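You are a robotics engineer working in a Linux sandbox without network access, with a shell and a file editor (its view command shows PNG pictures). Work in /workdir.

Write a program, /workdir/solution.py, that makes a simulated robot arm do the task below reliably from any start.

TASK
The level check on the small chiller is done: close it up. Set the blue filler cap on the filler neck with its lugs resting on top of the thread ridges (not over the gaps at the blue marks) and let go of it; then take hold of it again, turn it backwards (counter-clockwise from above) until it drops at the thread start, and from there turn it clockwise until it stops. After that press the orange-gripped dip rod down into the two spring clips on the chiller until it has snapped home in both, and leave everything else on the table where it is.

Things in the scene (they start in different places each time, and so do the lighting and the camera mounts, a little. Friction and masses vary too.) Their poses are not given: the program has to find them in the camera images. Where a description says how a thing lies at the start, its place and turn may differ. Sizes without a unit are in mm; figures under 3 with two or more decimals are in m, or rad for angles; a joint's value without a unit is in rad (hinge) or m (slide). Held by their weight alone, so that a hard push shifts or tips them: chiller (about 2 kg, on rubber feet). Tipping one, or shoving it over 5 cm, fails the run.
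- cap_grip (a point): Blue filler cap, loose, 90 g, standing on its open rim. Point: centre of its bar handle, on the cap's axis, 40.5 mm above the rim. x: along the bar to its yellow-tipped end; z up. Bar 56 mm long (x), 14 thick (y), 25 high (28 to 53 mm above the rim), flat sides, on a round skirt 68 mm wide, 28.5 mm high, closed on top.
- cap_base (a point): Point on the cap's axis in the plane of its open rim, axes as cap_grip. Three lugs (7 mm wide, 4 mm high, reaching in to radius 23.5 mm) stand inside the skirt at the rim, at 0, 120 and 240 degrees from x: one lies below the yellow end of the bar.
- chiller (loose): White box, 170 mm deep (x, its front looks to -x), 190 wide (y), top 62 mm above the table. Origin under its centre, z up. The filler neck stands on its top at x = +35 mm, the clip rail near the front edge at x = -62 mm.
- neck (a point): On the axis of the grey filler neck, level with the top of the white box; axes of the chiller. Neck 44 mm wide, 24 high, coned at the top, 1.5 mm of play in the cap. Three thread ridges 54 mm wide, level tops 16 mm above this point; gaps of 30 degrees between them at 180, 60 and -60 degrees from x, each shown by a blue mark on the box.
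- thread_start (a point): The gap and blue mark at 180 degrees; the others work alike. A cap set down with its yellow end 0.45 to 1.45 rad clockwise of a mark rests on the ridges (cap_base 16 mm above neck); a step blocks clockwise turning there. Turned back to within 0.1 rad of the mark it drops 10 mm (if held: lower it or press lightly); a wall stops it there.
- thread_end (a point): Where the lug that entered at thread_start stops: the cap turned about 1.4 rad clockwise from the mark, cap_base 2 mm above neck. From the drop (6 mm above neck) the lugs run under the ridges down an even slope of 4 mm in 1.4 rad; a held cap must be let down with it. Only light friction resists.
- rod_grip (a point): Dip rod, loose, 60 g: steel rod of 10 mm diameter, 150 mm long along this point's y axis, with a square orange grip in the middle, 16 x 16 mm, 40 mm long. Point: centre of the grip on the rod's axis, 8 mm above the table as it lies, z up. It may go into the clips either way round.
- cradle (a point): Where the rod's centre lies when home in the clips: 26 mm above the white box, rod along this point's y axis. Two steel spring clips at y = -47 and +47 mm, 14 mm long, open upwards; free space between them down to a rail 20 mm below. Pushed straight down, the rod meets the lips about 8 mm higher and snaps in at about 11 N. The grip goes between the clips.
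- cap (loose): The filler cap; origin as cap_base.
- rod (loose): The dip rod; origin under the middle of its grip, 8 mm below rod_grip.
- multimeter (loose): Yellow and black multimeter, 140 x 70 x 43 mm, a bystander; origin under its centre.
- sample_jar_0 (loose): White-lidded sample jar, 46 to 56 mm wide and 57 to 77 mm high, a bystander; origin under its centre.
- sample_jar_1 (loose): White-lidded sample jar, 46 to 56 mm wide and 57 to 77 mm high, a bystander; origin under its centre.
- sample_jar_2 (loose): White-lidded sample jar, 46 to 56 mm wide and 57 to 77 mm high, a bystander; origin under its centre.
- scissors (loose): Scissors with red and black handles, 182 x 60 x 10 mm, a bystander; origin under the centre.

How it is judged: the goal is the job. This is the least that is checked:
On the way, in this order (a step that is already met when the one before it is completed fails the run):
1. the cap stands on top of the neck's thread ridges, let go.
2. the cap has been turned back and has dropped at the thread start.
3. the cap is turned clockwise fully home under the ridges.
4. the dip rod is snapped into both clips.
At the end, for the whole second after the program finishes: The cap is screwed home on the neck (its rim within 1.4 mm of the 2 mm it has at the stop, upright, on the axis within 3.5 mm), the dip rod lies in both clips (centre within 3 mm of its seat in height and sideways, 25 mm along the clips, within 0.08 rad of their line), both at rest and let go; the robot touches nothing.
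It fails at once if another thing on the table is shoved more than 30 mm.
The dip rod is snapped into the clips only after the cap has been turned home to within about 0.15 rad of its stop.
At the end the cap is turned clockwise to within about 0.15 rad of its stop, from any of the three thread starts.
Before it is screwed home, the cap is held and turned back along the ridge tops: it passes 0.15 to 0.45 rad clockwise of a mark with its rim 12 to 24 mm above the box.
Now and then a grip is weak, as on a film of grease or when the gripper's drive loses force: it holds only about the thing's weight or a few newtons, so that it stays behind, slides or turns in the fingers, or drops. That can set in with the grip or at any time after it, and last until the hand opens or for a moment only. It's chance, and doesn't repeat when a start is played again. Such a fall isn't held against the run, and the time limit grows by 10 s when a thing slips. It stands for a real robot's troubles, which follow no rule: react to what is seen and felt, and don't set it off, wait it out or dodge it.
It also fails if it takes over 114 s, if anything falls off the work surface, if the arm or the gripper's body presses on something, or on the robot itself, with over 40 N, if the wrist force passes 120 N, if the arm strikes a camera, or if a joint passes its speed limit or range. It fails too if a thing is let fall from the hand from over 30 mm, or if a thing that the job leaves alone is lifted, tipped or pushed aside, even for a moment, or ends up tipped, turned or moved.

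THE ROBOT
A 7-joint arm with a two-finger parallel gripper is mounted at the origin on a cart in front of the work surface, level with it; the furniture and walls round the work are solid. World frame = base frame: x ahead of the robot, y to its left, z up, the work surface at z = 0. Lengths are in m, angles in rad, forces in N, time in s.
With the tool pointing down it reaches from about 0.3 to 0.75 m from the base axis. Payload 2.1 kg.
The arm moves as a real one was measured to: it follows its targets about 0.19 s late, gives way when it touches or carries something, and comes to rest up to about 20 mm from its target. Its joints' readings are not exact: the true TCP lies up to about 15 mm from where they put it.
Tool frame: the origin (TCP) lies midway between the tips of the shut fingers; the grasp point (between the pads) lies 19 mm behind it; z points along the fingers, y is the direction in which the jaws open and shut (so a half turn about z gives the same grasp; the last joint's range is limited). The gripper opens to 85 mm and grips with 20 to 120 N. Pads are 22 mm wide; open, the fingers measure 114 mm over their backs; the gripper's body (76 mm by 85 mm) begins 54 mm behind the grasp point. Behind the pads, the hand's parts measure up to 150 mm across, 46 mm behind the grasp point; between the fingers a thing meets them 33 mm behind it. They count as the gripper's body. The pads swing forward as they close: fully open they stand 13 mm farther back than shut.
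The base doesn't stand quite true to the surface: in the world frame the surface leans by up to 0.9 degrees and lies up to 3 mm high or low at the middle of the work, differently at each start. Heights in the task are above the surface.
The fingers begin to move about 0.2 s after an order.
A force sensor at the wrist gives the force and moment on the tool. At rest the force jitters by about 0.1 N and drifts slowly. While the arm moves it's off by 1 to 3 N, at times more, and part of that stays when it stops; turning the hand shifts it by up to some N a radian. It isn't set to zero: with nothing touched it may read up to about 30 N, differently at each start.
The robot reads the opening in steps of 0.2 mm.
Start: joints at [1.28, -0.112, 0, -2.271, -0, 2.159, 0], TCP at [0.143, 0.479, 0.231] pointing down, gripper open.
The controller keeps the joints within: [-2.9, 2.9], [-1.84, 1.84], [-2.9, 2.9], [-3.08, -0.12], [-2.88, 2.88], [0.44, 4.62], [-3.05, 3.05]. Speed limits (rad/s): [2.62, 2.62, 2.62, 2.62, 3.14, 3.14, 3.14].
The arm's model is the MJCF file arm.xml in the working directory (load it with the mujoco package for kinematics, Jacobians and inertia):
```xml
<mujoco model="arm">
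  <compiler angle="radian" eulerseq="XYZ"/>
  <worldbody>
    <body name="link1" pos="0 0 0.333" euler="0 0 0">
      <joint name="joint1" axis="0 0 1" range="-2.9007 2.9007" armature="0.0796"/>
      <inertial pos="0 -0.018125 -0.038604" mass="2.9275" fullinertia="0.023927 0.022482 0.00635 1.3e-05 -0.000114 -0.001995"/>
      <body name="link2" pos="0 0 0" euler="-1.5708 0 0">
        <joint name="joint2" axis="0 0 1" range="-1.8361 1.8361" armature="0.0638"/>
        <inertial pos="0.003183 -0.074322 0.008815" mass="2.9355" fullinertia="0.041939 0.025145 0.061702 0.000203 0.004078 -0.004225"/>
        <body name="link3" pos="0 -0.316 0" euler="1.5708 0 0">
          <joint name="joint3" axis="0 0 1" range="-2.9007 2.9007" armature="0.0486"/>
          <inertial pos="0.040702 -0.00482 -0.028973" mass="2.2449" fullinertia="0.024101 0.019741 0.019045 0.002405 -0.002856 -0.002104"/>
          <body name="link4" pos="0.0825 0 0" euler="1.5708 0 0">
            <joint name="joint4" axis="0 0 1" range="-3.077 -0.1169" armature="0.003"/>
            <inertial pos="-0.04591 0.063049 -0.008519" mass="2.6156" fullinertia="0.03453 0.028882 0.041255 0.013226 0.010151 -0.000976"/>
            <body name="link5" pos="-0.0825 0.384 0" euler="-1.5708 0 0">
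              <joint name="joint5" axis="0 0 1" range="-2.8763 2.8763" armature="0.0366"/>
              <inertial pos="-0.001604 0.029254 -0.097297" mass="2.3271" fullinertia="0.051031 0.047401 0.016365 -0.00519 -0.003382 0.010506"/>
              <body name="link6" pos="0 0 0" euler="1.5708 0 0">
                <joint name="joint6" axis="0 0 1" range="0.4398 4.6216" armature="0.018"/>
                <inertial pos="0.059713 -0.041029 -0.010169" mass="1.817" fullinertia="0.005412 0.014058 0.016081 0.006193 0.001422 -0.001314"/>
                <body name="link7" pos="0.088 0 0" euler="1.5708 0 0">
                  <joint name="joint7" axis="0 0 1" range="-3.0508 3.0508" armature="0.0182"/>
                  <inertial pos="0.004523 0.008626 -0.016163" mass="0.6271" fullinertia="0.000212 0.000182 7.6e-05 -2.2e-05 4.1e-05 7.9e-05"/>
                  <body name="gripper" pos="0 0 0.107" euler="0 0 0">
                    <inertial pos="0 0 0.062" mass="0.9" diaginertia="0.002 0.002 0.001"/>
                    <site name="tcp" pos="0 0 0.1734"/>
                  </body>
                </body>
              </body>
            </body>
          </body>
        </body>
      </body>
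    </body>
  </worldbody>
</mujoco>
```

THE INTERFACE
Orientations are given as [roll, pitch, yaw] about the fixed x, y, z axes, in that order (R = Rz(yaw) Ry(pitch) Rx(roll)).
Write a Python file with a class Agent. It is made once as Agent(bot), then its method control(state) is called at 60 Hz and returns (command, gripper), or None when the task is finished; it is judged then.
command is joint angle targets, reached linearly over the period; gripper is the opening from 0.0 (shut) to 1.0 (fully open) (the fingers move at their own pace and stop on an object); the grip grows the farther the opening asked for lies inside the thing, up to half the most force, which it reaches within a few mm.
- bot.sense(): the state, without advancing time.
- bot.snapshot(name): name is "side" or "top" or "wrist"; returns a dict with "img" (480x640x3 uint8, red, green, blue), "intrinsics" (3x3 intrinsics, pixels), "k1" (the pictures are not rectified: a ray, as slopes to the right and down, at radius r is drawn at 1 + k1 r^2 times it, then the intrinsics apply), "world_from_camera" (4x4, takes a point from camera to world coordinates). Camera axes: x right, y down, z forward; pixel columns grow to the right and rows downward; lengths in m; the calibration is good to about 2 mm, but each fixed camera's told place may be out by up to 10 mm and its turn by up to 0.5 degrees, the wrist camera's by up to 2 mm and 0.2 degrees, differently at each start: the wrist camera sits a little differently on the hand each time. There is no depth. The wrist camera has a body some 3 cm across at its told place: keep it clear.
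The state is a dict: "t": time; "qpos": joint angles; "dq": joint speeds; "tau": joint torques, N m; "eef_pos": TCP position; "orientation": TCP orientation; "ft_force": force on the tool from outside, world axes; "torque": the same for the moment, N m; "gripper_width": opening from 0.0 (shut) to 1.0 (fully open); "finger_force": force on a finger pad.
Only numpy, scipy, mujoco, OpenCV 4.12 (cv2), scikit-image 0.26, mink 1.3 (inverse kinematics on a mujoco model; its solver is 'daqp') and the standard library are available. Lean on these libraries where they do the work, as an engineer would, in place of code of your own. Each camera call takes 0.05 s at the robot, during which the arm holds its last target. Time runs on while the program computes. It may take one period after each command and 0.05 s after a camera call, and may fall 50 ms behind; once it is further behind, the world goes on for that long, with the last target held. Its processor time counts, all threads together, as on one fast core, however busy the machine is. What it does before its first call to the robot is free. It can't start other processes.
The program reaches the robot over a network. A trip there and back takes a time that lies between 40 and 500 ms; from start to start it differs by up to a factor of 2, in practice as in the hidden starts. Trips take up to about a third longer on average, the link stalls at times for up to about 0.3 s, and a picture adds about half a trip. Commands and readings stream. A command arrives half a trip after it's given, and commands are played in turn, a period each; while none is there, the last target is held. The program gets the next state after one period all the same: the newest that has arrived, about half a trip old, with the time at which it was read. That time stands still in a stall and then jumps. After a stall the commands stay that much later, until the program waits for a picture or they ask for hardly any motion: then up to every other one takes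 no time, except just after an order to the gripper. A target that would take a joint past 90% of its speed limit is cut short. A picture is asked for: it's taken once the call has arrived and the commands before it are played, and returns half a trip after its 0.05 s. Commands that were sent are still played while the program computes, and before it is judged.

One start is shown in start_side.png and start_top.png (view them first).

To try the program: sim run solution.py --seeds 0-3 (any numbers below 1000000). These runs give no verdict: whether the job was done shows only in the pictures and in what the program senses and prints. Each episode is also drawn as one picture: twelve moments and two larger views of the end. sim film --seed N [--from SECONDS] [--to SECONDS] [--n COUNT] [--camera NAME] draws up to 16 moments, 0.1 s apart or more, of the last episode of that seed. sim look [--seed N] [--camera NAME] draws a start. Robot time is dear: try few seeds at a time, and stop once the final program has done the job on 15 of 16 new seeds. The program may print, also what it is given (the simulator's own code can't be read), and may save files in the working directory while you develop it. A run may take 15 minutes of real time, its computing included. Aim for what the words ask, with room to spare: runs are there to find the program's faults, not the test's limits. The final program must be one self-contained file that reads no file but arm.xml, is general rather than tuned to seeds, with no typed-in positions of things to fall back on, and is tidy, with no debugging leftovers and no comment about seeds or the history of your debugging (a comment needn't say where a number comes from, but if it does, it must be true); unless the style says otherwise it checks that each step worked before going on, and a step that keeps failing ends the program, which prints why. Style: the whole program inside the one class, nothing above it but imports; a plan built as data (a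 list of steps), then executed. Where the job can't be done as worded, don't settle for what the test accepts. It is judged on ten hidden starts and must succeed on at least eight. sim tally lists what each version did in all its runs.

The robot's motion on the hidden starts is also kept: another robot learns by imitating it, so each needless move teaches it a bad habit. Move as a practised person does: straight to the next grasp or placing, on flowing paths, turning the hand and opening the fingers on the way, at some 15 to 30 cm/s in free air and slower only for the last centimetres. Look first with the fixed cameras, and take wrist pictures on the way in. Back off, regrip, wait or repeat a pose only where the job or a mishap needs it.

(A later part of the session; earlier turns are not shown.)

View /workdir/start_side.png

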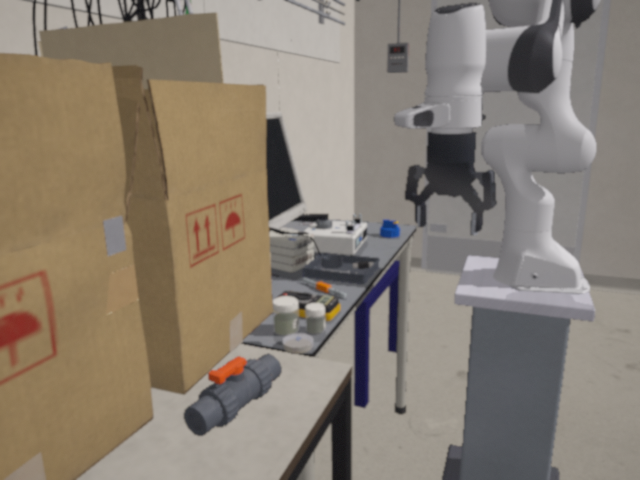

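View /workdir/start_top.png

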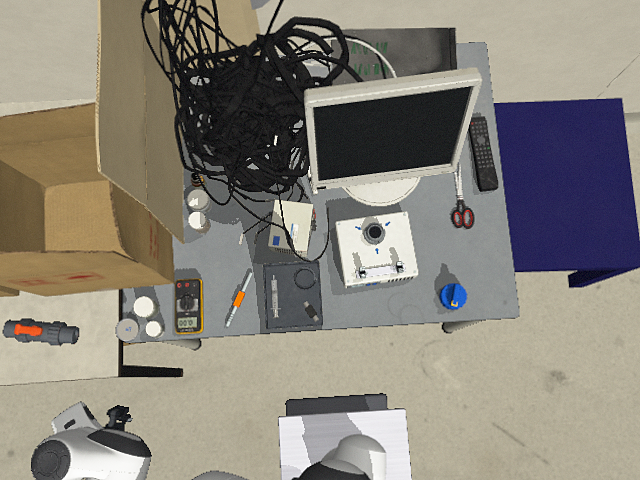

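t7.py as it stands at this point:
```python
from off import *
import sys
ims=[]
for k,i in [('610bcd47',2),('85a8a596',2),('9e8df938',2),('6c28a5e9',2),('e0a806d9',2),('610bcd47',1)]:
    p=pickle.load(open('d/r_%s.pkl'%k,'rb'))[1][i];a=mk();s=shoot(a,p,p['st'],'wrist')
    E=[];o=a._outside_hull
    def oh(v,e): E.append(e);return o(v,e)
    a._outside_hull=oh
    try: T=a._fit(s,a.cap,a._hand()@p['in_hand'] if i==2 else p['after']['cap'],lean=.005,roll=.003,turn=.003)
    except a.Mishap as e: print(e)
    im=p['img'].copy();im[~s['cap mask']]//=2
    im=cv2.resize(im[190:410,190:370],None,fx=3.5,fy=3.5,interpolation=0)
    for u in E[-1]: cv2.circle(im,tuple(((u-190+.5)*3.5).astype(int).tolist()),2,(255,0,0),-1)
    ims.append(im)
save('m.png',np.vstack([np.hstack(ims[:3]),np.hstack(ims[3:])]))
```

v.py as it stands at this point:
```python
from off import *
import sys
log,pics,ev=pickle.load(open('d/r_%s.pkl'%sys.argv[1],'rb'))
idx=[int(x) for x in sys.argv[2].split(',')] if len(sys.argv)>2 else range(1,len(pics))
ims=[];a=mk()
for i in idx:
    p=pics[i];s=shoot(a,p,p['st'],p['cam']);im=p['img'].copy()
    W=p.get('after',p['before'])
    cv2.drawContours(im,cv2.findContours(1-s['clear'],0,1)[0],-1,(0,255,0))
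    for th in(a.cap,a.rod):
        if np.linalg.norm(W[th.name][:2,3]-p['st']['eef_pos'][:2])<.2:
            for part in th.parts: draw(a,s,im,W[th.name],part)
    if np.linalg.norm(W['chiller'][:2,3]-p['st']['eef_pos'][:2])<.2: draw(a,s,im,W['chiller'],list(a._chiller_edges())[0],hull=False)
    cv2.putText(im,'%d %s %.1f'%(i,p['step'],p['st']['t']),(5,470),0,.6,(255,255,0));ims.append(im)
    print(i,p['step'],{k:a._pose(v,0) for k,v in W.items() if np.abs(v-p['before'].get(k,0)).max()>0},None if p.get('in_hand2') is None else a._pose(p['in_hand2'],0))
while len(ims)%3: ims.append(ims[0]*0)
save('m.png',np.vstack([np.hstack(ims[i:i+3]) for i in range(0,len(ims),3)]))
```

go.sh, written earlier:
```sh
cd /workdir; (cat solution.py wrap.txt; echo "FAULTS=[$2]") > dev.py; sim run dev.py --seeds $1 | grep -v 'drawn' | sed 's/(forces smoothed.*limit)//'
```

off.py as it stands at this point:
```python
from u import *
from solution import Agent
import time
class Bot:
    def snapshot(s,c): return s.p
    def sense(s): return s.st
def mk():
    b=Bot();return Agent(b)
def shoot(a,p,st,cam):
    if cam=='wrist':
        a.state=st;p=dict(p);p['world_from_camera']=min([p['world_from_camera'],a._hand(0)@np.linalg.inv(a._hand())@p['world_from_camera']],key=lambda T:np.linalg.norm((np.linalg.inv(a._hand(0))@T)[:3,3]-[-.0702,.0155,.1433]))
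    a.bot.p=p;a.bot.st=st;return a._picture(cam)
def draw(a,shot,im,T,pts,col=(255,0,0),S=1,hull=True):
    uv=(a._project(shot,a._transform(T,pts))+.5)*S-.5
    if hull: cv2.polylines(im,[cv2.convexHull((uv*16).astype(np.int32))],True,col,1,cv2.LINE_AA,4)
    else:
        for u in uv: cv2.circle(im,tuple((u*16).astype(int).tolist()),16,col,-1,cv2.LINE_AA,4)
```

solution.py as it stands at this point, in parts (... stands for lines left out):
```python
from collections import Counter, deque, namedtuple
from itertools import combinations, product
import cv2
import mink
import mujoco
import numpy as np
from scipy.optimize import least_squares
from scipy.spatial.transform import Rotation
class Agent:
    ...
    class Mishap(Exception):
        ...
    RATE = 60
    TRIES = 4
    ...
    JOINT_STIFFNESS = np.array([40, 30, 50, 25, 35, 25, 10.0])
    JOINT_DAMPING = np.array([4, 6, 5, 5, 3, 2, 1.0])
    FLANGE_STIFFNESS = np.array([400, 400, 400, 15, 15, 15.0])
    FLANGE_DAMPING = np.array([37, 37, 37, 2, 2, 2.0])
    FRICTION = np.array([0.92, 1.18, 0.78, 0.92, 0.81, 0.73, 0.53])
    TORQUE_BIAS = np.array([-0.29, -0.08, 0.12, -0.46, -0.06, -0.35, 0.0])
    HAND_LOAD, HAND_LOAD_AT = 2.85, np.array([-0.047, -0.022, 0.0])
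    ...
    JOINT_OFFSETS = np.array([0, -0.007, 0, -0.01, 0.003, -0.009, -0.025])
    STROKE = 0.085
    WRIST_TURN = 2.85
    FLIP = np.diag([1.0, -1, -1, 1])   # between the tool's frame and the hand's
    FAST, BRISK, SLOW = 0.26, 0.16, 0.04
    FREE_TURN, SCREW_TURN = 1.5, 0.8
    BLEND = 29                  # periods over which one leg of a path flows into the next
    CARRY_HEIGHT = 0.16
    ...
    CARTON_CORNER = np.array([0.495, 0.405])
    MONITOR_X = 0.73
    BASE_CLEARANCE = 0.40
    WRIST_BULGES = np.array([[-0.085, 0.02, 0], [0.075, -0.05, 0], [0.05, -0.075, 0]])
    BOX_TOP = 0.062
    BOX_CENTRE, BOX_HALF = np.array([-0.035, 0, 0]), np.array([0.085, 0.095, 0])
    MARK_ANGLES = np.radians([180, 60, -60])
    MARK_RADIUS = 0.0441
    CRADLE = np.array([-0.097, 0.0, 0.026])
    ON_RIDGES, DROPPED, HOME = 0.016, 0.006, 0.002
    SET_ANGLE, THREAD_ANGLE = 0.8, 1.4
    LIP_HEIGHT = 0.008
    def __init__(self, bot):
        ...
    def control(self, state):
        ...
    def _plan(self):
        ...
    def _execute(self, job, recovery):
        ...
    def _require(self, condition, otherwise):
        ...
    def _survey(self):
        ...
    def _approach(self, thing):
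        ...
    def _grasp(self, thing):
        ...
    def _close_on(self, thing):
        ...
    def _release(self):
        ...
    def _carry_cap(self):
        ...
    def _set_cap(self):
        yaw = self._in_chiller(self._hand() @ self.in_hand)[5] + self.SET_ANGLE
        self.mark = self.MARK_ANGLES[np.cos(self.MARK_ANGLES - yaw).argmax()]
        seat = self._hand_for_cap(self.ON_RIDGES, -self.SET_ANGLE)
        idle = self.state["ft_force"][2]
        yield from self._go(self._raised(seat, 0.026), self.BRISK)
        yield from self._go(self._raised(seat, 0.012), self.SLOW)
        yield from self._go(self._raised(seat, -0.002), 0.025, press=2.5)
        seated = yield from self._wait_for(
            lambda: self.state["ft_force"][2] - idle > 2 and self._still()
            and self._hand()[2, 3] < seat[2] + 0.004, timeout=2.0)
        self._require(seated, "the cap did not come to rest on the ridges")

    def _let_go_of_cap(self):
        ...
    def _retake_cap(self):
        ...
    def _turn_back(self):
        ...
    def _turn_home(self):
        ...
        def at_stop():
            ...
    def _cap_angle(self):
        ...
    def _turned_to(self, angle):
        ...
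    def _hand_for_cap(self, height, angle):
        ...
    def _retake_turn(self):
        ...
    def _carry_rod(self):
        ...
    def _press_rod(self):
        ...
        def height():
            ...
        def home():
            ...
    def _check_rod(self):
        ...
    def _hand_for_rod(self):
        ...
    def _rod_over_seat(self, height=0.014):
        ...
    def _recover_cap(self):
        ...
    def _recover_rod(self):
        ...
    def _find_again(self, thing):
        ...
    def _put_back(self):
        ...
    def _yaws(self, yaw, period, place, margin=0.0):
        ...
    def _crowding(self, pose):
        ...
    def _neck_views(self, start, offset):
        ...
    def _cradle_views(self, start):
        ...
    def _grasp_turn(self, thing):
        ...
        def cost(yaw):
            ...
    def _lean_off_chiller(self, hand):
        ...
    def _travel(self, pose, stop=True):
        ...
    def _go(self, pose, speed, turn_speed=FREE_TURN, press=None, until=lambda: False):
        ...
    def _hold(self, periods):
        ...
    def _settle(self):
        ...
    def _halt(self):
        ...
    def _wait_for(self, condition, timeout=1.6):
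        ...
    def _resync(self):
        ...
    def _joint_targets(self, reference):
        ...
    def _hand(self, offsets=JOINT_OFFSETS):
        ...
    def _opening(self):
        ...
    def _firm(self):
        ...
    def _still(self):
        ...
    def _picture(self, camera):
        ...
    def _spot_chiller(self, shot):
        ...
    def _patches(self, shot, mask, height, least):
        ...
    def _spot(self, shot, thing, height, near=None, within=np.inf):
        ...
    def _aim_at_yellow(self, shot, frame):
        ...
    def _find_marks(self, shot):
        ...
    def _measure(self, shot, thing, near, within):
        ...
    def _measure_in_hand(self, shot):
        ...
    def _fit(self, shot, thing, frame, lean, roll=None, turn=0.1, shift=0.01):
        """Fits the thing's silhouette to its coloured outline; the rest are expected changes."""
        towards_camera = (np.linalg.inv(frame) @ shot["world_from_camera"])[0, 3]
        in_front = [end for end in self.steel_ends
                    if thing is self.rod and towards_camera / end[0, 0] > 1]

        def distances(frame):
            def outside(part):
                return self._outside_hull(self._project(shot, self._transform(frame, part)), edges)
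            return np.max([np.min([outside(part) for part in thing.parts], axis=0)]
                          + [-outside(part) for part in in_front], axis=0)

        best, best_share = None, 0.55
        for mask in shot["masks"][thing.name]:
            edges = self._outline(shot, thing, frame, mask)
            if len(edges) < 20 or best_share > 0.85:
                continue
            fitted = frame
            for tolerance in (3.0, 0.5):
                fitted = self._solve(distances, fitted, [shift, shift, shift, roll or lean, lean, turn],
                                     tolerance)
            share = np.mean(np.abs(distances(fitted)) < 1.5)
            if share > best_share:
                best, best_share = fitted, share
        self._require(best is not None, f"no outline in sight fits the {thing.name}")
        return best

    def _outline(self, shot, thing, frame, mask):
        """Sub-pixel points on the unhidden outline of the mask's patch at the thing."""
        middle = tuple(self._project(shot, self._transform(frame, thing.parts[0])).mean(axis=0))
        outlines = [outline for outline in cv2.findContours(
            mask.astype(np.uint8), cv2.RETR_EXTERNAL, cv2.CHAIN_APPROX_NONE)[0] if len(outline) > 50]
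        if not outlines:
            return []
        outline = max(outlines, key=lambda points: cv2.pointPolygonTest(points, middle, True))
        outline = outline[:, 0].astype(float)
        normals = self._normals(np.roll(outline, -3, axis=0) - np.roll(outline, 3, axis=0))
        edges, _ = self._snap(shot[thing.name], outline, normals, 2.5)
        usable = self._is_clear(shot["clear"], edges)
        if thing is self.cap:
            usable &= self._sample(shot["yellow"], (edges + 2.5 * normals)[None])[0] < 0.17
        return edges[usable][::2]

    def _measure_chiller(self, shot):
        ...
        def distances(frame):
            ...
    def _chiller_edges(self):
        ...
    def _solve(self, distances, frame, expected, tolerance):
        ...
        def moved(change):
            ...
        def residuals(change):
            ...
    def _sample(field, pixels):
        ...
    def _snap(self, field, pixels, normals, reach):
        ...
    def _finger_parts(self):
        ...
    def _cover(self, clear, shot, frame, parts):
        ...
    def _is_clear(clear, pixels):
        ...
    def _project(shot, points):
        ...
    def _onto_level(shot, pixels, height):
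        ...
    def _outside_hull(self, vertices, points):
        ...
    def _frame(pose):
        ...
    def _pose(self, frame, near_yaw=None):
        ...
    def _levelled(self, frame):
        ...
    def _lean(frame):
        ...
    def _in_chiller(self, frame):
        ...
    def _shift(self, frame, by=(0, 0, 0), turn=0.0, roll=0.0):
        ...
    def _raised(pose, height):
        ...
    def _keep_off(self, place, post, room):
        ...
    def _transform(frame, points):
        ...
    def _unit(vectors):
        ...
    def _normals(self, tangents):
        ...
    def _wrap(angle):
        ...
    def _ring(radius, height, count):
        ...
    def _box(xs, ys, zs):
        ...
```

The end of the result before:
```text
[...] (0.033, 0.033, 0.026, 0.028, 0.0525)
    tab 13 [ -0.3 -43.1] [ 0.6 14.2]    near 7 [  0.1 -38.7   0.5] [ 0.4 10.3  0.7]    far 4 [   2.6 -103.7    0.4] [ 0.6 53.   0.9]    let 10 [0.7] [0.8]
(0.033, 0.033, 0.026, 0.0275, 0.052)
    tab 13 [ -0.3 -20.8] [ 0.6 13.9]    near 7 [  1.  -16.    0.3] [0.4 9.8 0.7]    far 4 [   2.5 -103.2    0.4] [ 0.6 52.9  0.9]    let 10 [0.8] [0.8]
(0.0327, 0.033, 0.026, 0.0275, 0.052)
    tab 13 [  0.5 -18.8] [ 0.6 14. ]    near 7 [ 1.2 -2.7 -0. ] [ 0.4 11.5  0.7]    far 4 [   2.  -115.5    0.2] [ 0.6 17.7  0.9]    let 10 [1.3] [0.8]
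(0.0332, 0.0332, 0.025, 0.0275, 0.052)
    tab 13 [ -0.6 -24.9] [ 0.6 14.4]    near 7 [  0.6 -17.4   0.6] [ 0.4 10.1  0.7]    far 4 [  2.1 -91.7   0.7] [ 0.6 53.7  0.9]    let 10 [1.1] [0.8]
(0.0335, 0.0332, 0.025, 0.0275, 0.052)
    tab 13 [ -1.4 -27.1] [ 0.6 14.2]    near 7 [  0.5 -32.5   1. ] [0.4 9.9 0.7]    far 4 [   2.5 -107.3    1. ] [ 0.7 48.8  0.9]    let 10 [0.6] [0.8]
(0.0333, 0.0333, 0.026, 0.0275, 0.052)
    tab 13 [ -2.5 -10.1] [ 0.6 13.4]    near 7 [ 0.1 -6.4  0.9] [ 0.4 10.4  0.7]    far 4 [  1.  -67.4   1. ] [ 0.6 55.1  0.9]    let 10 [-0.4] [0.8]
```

```bash
cd /workdir; python - <<'E'
s=open('solution.py').read()
a='''        usable = self._is_clear(shot["clear"], edges)
        if thing is self.cap:
            usable &= self._sample(shot["yellow"], (edges + 2.5 * normals)[None])[0] < 0.17
        return edges[usable][::2]
'''
assert a in s
s=s.replace(a,'''        return edges[self._is_clear(shot["clear"], edges)][::2]
''')
open('solution.py','w').write(s)
E
sed -i 's/for prm in \[.*\]:/for prm in [(.0327,.0327,.028,.028,.0525),(.0327,.0327,.028,.0277,.052),(.0329,.0331,.026,.0277,.052),(.0331,.0331,.026,.0275,.052),(.033,.0332,.026,.0275,.052)]:/' t12.py; python t12.py
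```

```text
Traceback (most recent call last):
  File "/workdir/t12.py", line 19, in <module>
    E=H@p['in_hand'];T=np.linalg.inv(H)@a._fit(s,c,E,lean=.005,roll=.003,turn=.003);F=np.linalg.inv(H)@a._fit(s,c,E,lean=.5,roll=.003,turn=.003)
                                        ~~~~~~^^^^^^^^^^^^^^^^^^^^^^^^^^^^^^^^^^^^^
  File "/workdir/solution.py", line 767, in _fit
    self._require(best is not None, f"no outline in sight fits the {thing.name}")
    ~~~~~~~~~~~~~^^^^^^^^^^^^^^^^^^^^^^^^^^^^^^^^^^^^^^^^^^^^^^^^^^^^^^^^^^^^^^^^
  File "/workdir/solution.py", line 156, in _require
    raise self.Mishap(otherwise)
solution.Agent.Mishap: no outline in sight fits the cap
```

```bash
cd /workdir; cat > t7.py <<'E'
from off import *
ims=[]
for f in sorted(glob.glob('d/r_*.pkl')):
    if '14065' in f: continue
    p=[p for p in pickle.load(open(f,'rb'))[1] if p['step']=='carry cap'][0];a=mk();s=shoot(a,p,p['st'],'wrist')
    T=a._hand()@p['in_hand'];o=''
    try: T=a._fit(s,a.cap,T,lean=.005,roll=.003,turn=.003)
    except a.Mishap as e: o='FAIL'
    im=cv2.resize(p['img'][200:400,190:370],None,fx=2.5,fy=2.5,interpolation=0)
    for m,c in zip(s['masks']['cap'],((255,0,0),(0,255,0))):
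        for u in a._outline(s,a.cap,T,m): cv2.circle(im,tuple(((u-[190,200]+.5)*2.5).astype(int).tolist()),2 if c[0] else 1,c,-1)
    cv2.putText(im,f[4:12]+o+' %.1f'%((np.linalg.inv(a._hand())@T)[2,3]*1e3),(5,20),0,.6,(255,255,0));ims.append(im)
save('m.png',np.vstack([np.hstack(ims[i:i+4]) for i in (0,4,8)]))
E
python t7.py
```

View /workdir/m.png

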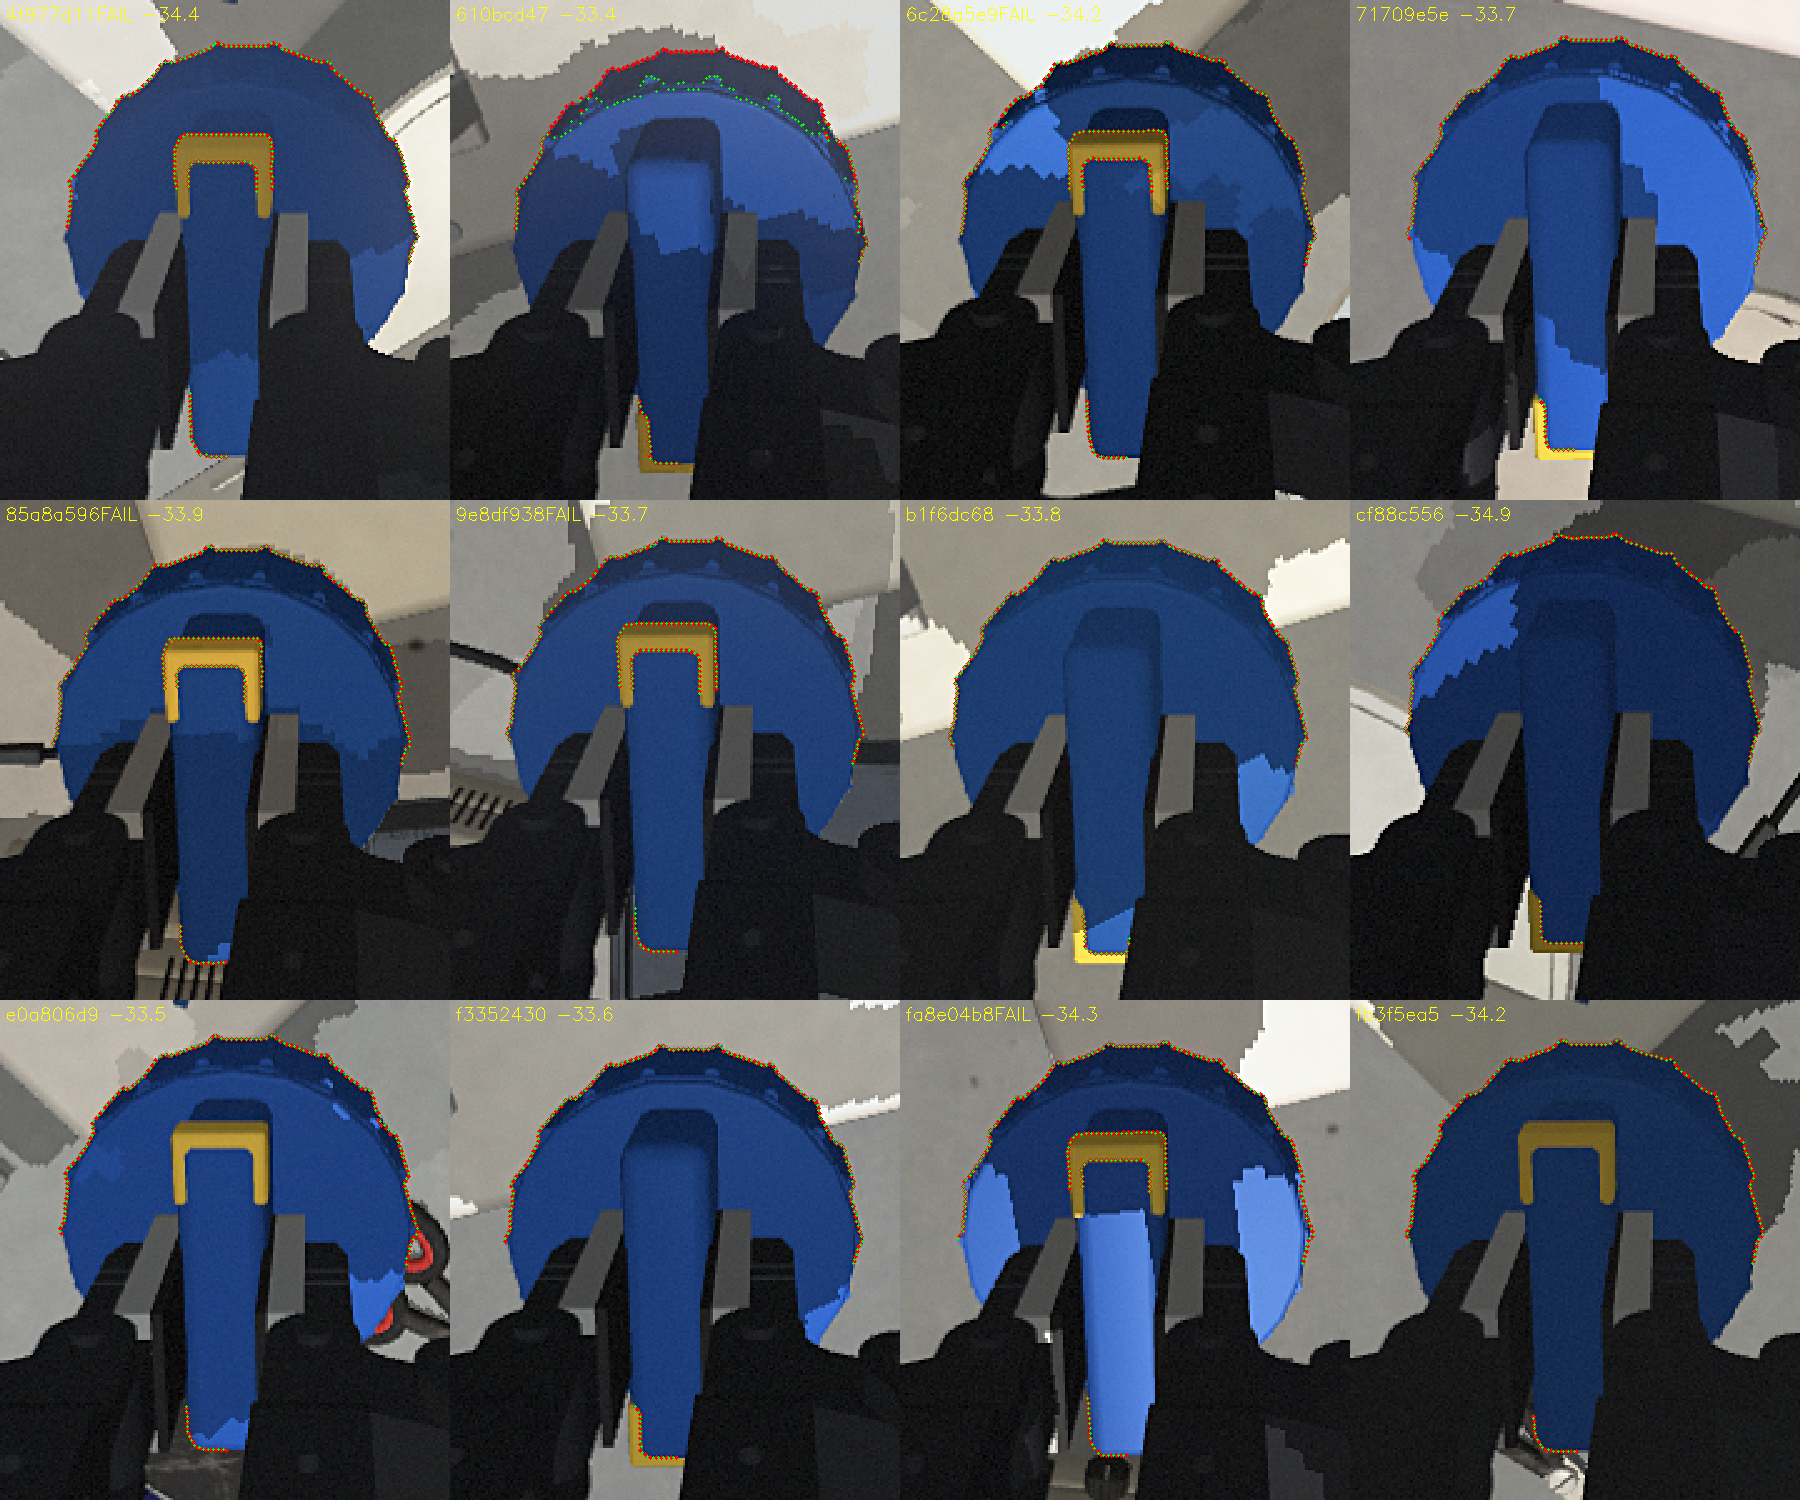

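```bash
cd /workdir; python - <<'E'
s=open('solution.py').read()
a='''        return edges[self._is_clear(shot["clear"], edges)][::2]
'''
s=s.replace(a,'''        beyond = edges[:, None] + np.arange(5, 18, 2)[:, None] * normals[:, None]
        outermost = self._sample(mask.astype(np.float32), beyond).max(axis=1) < 0.5
        return edges[outermost & self._is_clear(shot["clear"], edges)][::2]
''')
open('solution.py','w').write(s)
E
python t12.py
sed 's/^        return best$/        import builtins;builtins.SH=getattr(builtins,"SH",[])+[(thing.name,round(best_share,2))];return best/' solution.py > sol_dbg.py; sed 's/from solution/from sol_dbg/' off.py > off2.py; (sed 's/from off /from off2 /' t9.py; echo 'print(sorted(x[1] for x in SH if x[0]=="cap")[:15],sorted(x[1] for x in SH if x[0]=="rod")[:15])') > t9b.py; N=13 python t9b.py cap | cut -c1-110
```

```text
(0.0327, 0.0327, 0.028, 0.028, 0.0525)
    tab 13 [ -0.5 -34. ] [ 0.6 16.1]    near 7 [  0.4 -30.1   0.1] [0.4 9.6 0.7]    far 4 [  0.3 -42.3   0.4] [ 0.3 11.   0.9]    let 10 [-0.4] [0.7]
(0.0327, 0.0327, 0.028, 0.0277, 0.052)
    tab 13 [ -0.5 -18.3] [ 0.6 15.4]    near 7 [  1.2 -18.2  -0.1] [0.5 9.3 0.7]    far 4 [  1.  -28.4   0.3] [ 0.3 11.6  0.9]    let 10 [-0.2] [0.8]
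(0.0329, 0.0331, 0.026, 0.0277, 0.052)
    tab 13 [ -0.6 -23.5] [ 0.5 15.5]    near 7 [ 0.6 -7.2  0.3] [ 0.4 10.5  0.7]    far 4 [  0.5 -23.4   0.7] [ 0.3 13.4  0.9]    let 10 [0.6] [0.8]
(0.0331, 0.0331, 0.026, 0.0275, 0.052)
    tab 13 [ -1.1 -18.7] [ 0.6 15.3]    near 7 [  0.7 -12.7   0.5] [ 0.4 10.   0.7]    far 4 [  0.6 -29.3   0.9] [ 0.3 11.8  0.9]    let 10 [0.3] [0.8]
(0.033, 0.0332, 0.026, 0.0275, 0.052)
    tab 13 [ -1.3 -13.6] [ 0.6 15.3]    near 7 [0.5 1.5 0.4] [ 0.5 10.9  0.7]    far 4 [  0.5 -13.6   0.8] [ 0.3 13.3  0.9]    let 10 [0.2] [0.8]
approach cap
fb3f5ea5  1 0.05s [ 417.  -371.8   -2.6] d [-5.3  5.9 -0.8] free lean [0.01 0.04] dz 1.6
fa8e04b8  1 0.05s [514.9 244.6   4. ] d [-7.1 -2.3 -1.3] free lean [0.02 0.02] dz 0.8
9e8df938  1 0.04s [443.8 235.5   4.2] d [-7.5 -2.8 -0.9] free lean [0.01 0.02] dz 0.9
e0a806d9  1 0.04s [584.2 241.3   7.4] d [-7.4 -1.7 -0.4] free lean [-0.01  0.02] dz 0.8
6c28a5e9  1 0.04s [ 396.  -410.9   -5.5] d [-4.5  6.1 -1.3] free lean [0.01 0.03] dz 1.2
cf88c556  1 0.04s [447.5 370.1   8.1] d [-7.2 -3.1 -1.6] free lean [ 0.04 -0.05] dz 1.9
cf88c556  3 0.05s [448.2 370.    7.9] d [-7.2 -3.  -1.5] free lean [ 0.04 -0.05] dz 2.2
71709e5e  1 0.05s [403.5 243.1  -3.8] d [ 0.  0. -0.] free lean [-0.02 -0.06] dz 1.9
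85a8a596  1 0.05s [461.1 275.1   2.4] d [0. 0. 0.] free lean [0.02 0.02] dz 1.3
610bcd47  1 0.04s [556.2 234.    1.9] d [-0.   0.   0.1] free lean [ 0.02 -0.03] dz 1.2
b1f6dc68  1 0.04s [ 420.8 -334.9    2.3] d [ 0.   0.  -0.1] free lean [-0.02 -0.04] dz 1.6
f3352430  1 0.04s [ 429.7 -277.4    5. ] d [ 0.  -0.1 -0.2] free lean [-0.02 -0.07] dz 2.5
4f977d11  1 0.04s [ 447.7 -423.5    4.2] d [0. 0. 0.] free lean [0.01 0.01] dz 0.8
carry cap
fb3f5ea5  2 0.16s hand [ -0.    0.8 -34.2] free pitch -0.05 chiller [ 524.9 -156.2   63.2   -2.2  -19.8   42.7
fa8e04b8  2 0.14s hand [  0.5   1.  -34.3] free pitch -0.02 chiller [ 566.2 -202.7   63.1    9.6   -3.7  113.8
9e8df938  2 0.15s hand [ -0.6   1.  -33.6] free pitch -0.03 chiller [ 507.2 -125.2   67.3   -5.8    5.9  270.9
e0a806d9  2 0.16s hand [ -1.2   1.6 -33.4] free pitch -0.03 chiller [ 586.2 -258.5   69.4   -4.1    8.8  -79.4
6c28a5e9  2 0.16s hand [  0.2   1.3 -33.3] free pitch -0.03 chiller [ 513.7 -102.4   62.1   10.2   -3.3   60.5
cf88c556  4 0.15s hand [ -1.2   0.4 -34.9] free pitch -0.04 chiller [ 517.3 -148.2   65.3   10.   -14.2  246.2
71709e5e  2 0.16s hand [ -0.8   1.3 -33.7] free pitch -0.04 chiller [ 514.6 -159.2   63.1   -2.4  -10.2 -288.1
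85a8a596  2 0.13s hand [  1.    0.4 -32.8] free pitch -0.04 chiller [ 550.2 -151.5   65.6   -0.2    9.   164.9
610bcd47  2 0.22s hand [  1.6   1.7 -33.4] free pitch -0.03 chiller [ 554.9 -134.1   66.3   -8.3    6.    27.1
b1f6dc68  2 0.15s hand [ -0.2  -0.5 -33.8] free pitch -0.04 chiller [ 584.4 -161.9   64.9    0.4   11.2 -215.9
f3352430  2 0.17s hand [  0.8   0.7 -33.6] free pitch -0.06 chiller [ 578.9 -136.7   68.2  -13.4  -19.7 -200. 
4f977d11  2 0.13s hand [  0.5   1.9 -34.1] free pitch -0.02 chiller [ 575.6 -152.2   67.1    2.6    3.1  261.1
let go of cap
fb3f5ea5  3 0.04s [-7.6  2.6 16.2]
fa8e04b8  3 0.04s [-5.2  3.2 14.9]
9e8df938  3 0.04s [-4.8  4.  15. ]
e0a806d9  3 0.05s [-6.5  2.3 17. ]
6c28a5e9  3 0.04s [-7.1  1.6 16.1]
cf88c556  5 0.05s [-5.4  3.  16. ]
71709e5e  3 0.04s [-0.1 -0.3 15.8]
85a8a596  3 0.04s [-0.1  1.2 16.8]
610bcd47  3 0.06s [-1.3  0.  16.6]
b1f6dc68  3 0.04s [-1.5 -0.5 16.9]
4f977d11  3 0.04s [-1.1  0.2 15.6]
find cap
cf88c556  2 0.04s [448.1 370.4   8.4] d [-7.8 -3.6 -5.8] free lean [ 0.08 -0.05] dz 3.3
f3352430  3 0.08s [ 576.9 -136.6   85.2] d [0.  0.1 0.1] free lean [ 0.   -0.04] dz 0.9
[np.float64(0.64), np.float64(0.65), np.float64(0.66), np.float64(0.68), np.float64(0.68), np.float64(0.68), n
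```

```bash
cd /workdir; sed -i 's/np.abs(distances(fitted)) < 1.5/np.abs(distances(fitted)) < 2.5/; s/doubt=0.17/doubt=0.13/; s/< seat\[2\] + 0.004, timeout/< seat[2] + 0.005, timeout/' solution.py
sed 's/^        return best$/        import builtins;builtins.SH=getattr(builtins,"SH",[])+[(thing.name,round(float(best_share),2))];return best/' solution.py > sol_dbg.py; N=13 python t9b.py none
sh go.sh 14-17 "dict(step='carry cap',at=1.35,dur=.25,w=20),dict(step='carry rod',at=1.3,dur=.25,w=22)"
```

```text
[0.78, 0.78, 0.8, 0.8, 0.81, 0.81, 0.82, 0.82, 0.82, 0.82, 0.83, 0.83, 0.83, 0.83, 0.83] [1.0, 1.0, 1.0, 1.0, 1.0, 1.0, 1.0, 1.0, 1.0, 1.0, 1.0, 1.0, 1.0, 1.0, 1.0]
seed 14: ran (29.19 s, 0.65 s of it while the program computed)
  peaks : {'wrist_N': 20.46, 'joint_speed': 0.86}
  printed:
    INJECT 6.2833 {'step': 'carry cap', 'at': 1.35, 'dur': 0.25, 'w': 20, 'seen': 82, 'n': 15}
    7.2 s, carry cap: the cap slipped from the fingers
    12.7 s, carry cap: the cap slipped from the fingers
    14.1 s, find cap: the cap has toppled
    19.0 s, carry cap: the cap slipped from the fingers
    26.5 s, carry cap: the cap slipped from the fingers
    Giving up: 'carry cap' failed 4 times.
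    log b26ce9b5 survey@0.0 approach_cap@0.5 grasp_cap@2.9 carry_cap@4.9 find_cap@7.2 approach_cap@8.6 grasp_cap@9.8 carry_cap@12.6 find_cap@12.7 find_cap@14.1 grasp_cap@15.9 carry_cap@18.5 find_cap@19.0 approach_cap@22.0 grasp_cap@23.9 carry_cap@26.4
seed 15: ran (39.37 s, 0.68 s of it while the program computed)
  peaks : {'wrist_N': 22.71, 'joint_speed': 0.63}
  printed:
    INJECT 6.45 {'step': 'carry cap', 'at': 1.35, 'dur': 0.25, 'w': 20, 'seen': 82, 'n': 15}
    8.2 s, carry cap: no outline in sight fits the cap
    8.3 s, find cap: the cap slipped from the fingers
    9.6 s, find cap: the cap has toppled
    16.2 s, grasp cap: no firm grip: fingers 0.0 mm apart, 0 N
    21.9 s, grasp cap: no firm grip: fingers 0.0 mm apart, 0 N
    26.8 s, grasp cap: no firm grip: fingers 21.8 mm apart, 61 N
    32.1 s, carry cap: the cap slipped from the fingers
    36.5 s, grasp cap: no firm grip: fingers 4.0 mm apart, 37 N
    Giving up: 'grasp cap' failed 4 times.
    log a166252f survey@0.0 approach_cap@0.5 grasp_cap@3.1 carry_cap@5.1 find_cap@8.2 find_cap@8.3 find_cap@9.6 grasp_cap@11.6 find_cap@16.2 grasp_cap@17.8 find_cap@21.9 grasp_cap@23.5 find_cap@26.8 grasp_cap@28.9 carry_cap@32.0 find_cap@32.1 grasp_cap@33.5
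seed 16: ran (56.36 s, 1.27 s of it while the program computed)
  peaks : {'wrist_N': 12.4, 'joint_speed': 0.51}
  printed:
    INJECT 6.3667 {'step': 'carry cap', 'at': 1.35, 'dur': 0.25, 'w': 20, 'seen': 82, 'n': 15}
    7.8 s, carry cap: the cap has slid in the fingers
    7.9 s, find cap: the cap slipped from the fingers
    13.2 s, grasp cap: no firm grip: fingers 0.0 mm apart, 3 N
    22.1 s, grasp cap: no firm grip: fingers 0.0 mm apart, 4 N
    27.5 s, approach cap: no outline in sight fits the cap
    33.1 s, approach cap: no outline in sight fits the cap
    38.8 s, approach cap: no outline in sight fits the cap
    47.6 s, grasp cap: no firm grip: fingers 28.3 mm apart, 52 N
    53.5 s, approach cap: no outline in sight fits the cap
    Giving up: 'approach cap' failed 4 times.
    log 73bd19d7 survey@0.0 approach_cap@0.5 grasp_cap@3.0 carry_cap@5.0 find_cap@7.8 find_cap@7.9 grasp_cap@9.1 find_cap@13.2 approach_cap@16.6 grasp_cap@18.5 find_cap@22.1 approach_cap@25.6 find_cap@27.5 approach_cap@31.2 find_cap@33.1 approach_cap@36.8 find_cap@38.8 approach_cap@42.6 grasp_cap@44.5 find_cap@47.6 approach_cap@51.6
seed 17: ran (35.55 s, 0.29 s of it while the program computed)
  peaks : {'wrist_N': 9.25, 'joint_speed': 0.52}
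  printed:
    INJECT 6.7917 {'step': 'carry cap', 'at': 1.35, 'dur': 0.25, 'w': 20, 'seen': 82, 'n': 15}
    7.9 s, carry cap: the cap slipped from the fingers
    13.7 s, grasp cap: no firm grip: fingers 8.3 mm apart, 25 N
    21.0 s, grasp cap: no firm grip: fingers 0.0 mm apart, 0 N
    28.0 s, grasp cap: no firm grip: fingers 0.0 mm apart, 0 N
    32.7 s, grasp cap: no firm grip: fingers 1.6 mm apart, 33 N
    Giving up: 'grasp cap' failed 4 times.
    log 94504092 survey@0.0 approach_cap@0.6 grasp_cap@3.4 carry_cap@5.5 find_cap@7.9 approach_cap@9.6 grasp_cap@11.2 find_cap@13.7 grasp_cap@15.9 find_cap@21.0 grasp_cap@22.5 find_cap@28.0 grasp_cap@29.6
4 run
```

```bash
cd /workdir; for k in b26ce9b5 a166252f 73bd19d7 94504092; do python v.py $k 2,3,4 | cut -c1-150; mv m.png m_$k.png; done; python -c "
import cv2,numpy as np
cv2.imwrite('m.png',np.vstack([cv2.imread('m_%s.png'%f) for f in 'b26ce9b5 a166252f 73bd19d7 94504092'.split()]))"
```

View /workdir/m.png

```text
2 find cap {'cap': array([ 0.442 , -0.0284,  0.0272,  0.2151,  0.1073, -1.7793])} [ 0.0005  0.     -0.0341  0.      0.     -3.1416]
3 approach cap {'cap': array([ 0.4394, -0.0288,  0.0044,  0.0005, -0.    ,  2.1787])} [ 0.0005  0.     -0.0341  0.      0.     -3.1416]
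4 find cap {'cap': array([ 0.4728, -0.0172,  0.0129,  0.5255,  0.319 , -2.1899])} [ 0.005  0.    -0.055  0.     0.     0.   ]
2 carry cap {} [ 0.0002  0.     -0.034   0.      0.     -3.1416]
3 find cap {'cap': array([ 0.6141, -0.0343,  0.0146,  0.8349, -0.2671, -0.584 ])} [ 0.0002  0.     -0.034   0.      0.     -3.1416]
4 find cap {'cap': array([ 0.6086, -0.0487,  0.0246,  0.0004, -0.0008,  0.0873])} [ 0.0002  0.     -0.034   0.      0.     -3.1416]
2 carry cap {'cap': array([ 0.5224, -0.0049,  0.1087,  0.1548, -0.0262, -1.73  ])} [ 0.0345  0.015  -0.0528 -0.0001 -0.1555  3.1416]
3 find cap {'cap': array([ 0.528 ,  0.0162,  0.0293,  0.1864, -0.1623,  1.0065])} [ 0.0345  0.015  -0.0528 -0.0001 -0.1555  3.1416]
4 find cap {} [ 0.0345  0.015  -0.0528 -0.0001 -0.1555  3.1416]
2 find cap {'cap': array([ 0.4508, -0.0158,  0.0281,  0.0707,  0.2399,  0.5417])} [ 0.0002  0.     -0.0343  0.      0.     -3.1416]
3 approach cap {'cap': array([ 0.4525, -0.0156,  0.0269,  0.0024,  0.0024,  1.0652])} [ 0.0002  0.     -0.0343  0.      0.     -3.1416]
4 find cap {'cap': array([ 0.4772, -0.0109,  0.0259,  0.0419, -0.2177,  2.1932])} [ 0.0002  0.     -0.0343  0.      0.     -3.1416]
```

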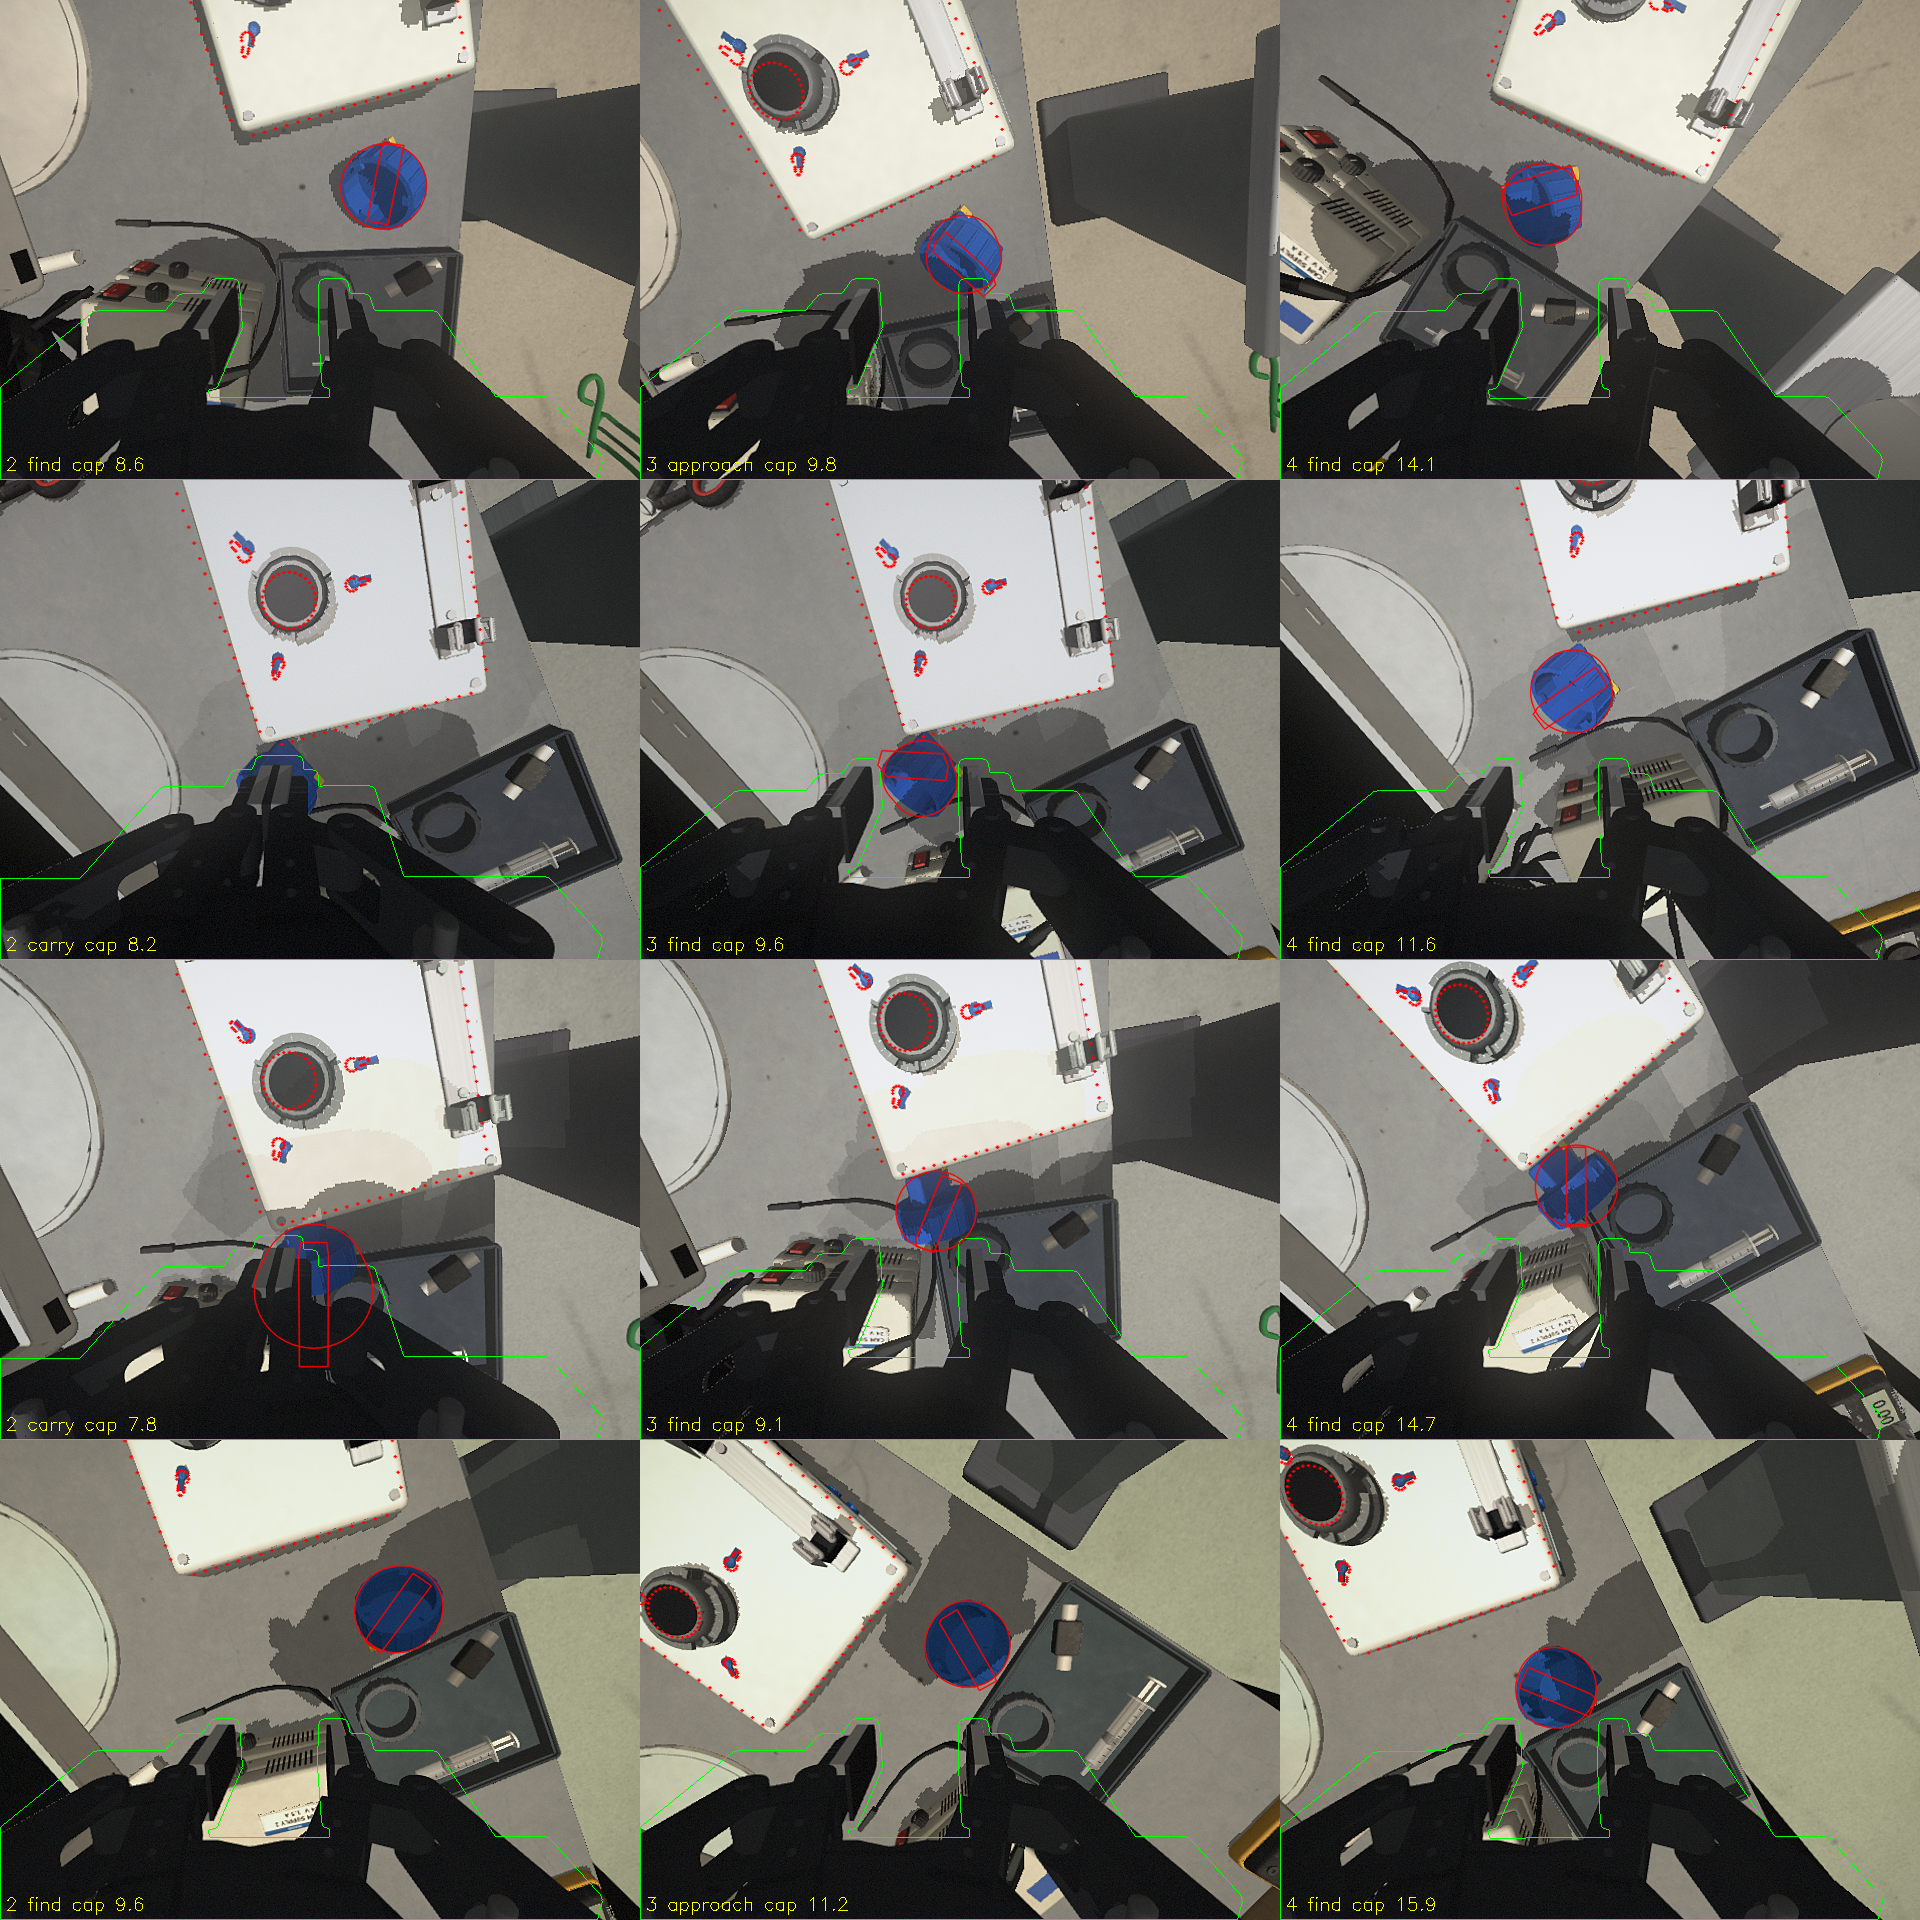

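```bash
cd /workdir; cat > t13.py <<'E'
from off import *
import os
lim=np.array([2.62]*4+[3.14]*3)
for f in sorted(glob.glob('d/r_*.pkl'),key=os.path.getmtime):
    log,pics,ev=pickle.load(open(f,'rb'));k=f[4:12]
    v=np.array([np.abs(l[0]['dq'])/lim for l in log]);i,j=np.unravel_index(v.argmax(),v.shape)
    weak=[(round(l[0]['t'],1),l[4],round(l[0]['finger_force'],1)) for n,l in enumerate(log) if l[5] and l[0]['finger_force']<25 and log[n-1][0]['finger_force']>=25]
    y=[]
    for p in pics:
        if p['step'] in('approach cap','find cap') and p['cam']=='wrist' and 'after' in p and np.abs(p['after']['cap']-p['before']['cap']).max()>0:
            a=mk();s=shoot(a,p,p['st'],'wrist');T=p['after']['cap']
            if len(log) and f[4:12] in '14065ba5 fa8e04b8 fb3f5ea5 9e8df938 e0a806d9 6c28a5e9 cf88c556': T=a._hand()@np.linalg.inv(a._hand(0))@T
            pts=a._box(np.arange(.016,.0305,.001),np.arange(-.009,.0091,.001),[.05])
            y.append(round(float((a._sample(s['yellow'],a._project(s,a._transform(T,pts[None])))>0.1).mean()),2))
    print(k,'vmax %.2f j%d %s'%(v.max(),j+1,log[i][4]),weak,y)
E
python t13.py
```

```text
14065ba5 vmax 0.60 j7 carry cap [(66.5, 'carry rod', 21.4)] [0.15, 0.18, 0.18, 0.16]
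fb3f5ea5 vmax 0.29 j7 approach rod [] [0.29]
fa8e04b8 vmax 0.34 j7 approach rod [] [0.26]
9e8df938 vmax 0.47 j7 carry cap [] [0.33]
e0a806d9 vmax 0.52 j7 approach rod [] [0.33]
6c28a5e9 vmax 0.49 j7 carry cap [] [0.27]
cf88c556 vmax 0.60 j7 approach rod [(6.0, 'carry cap', 22.6)] [0.26, 0.15, 0.27]
71709e5e vmax 0.52 j7 approach rod [] [0.28]
85a8a596 vmax 0.39 j7 approach rod [] [0.31]
610bcd47 vmax 0.58 j7 approach rod [(14.7, 'turn cap back', 24.9)] [0.2]
b1f6dc68 vmax 0.52 j7 carry cap [] [0.29]
f3352430 vmax 0.58 j7 carry cap [] [0.24, 0.25]
4f977d11 vmax 0.30 j7 carry cap [] [0.3]
b26ce9b5 vmax 0.85 j5 carry cap [(6.8, 'carry cap', 0.0)] [0.27, 0.04, 0.0, 0.09, 0.0, 0.09]
94504092 vmax 0.52 j7 grasp cap [(5.8, 'carry cap', 20.8)] [0.28, 0.06, 0.0, 0.0, 0.0, 0.0]
a166252f vmax 0.62 j7 grasp cap [(7.2, 'carry cap', 0.0)] [0.26, 0.0, 0.0, 0.08, 0.0, 0.0, 0.04]
73bd19d7 vmax 0.51 j5 find cap [(7.0, 'carry cap', 0.0)] [0.29, 0.0, 0.0, 0.0]
```

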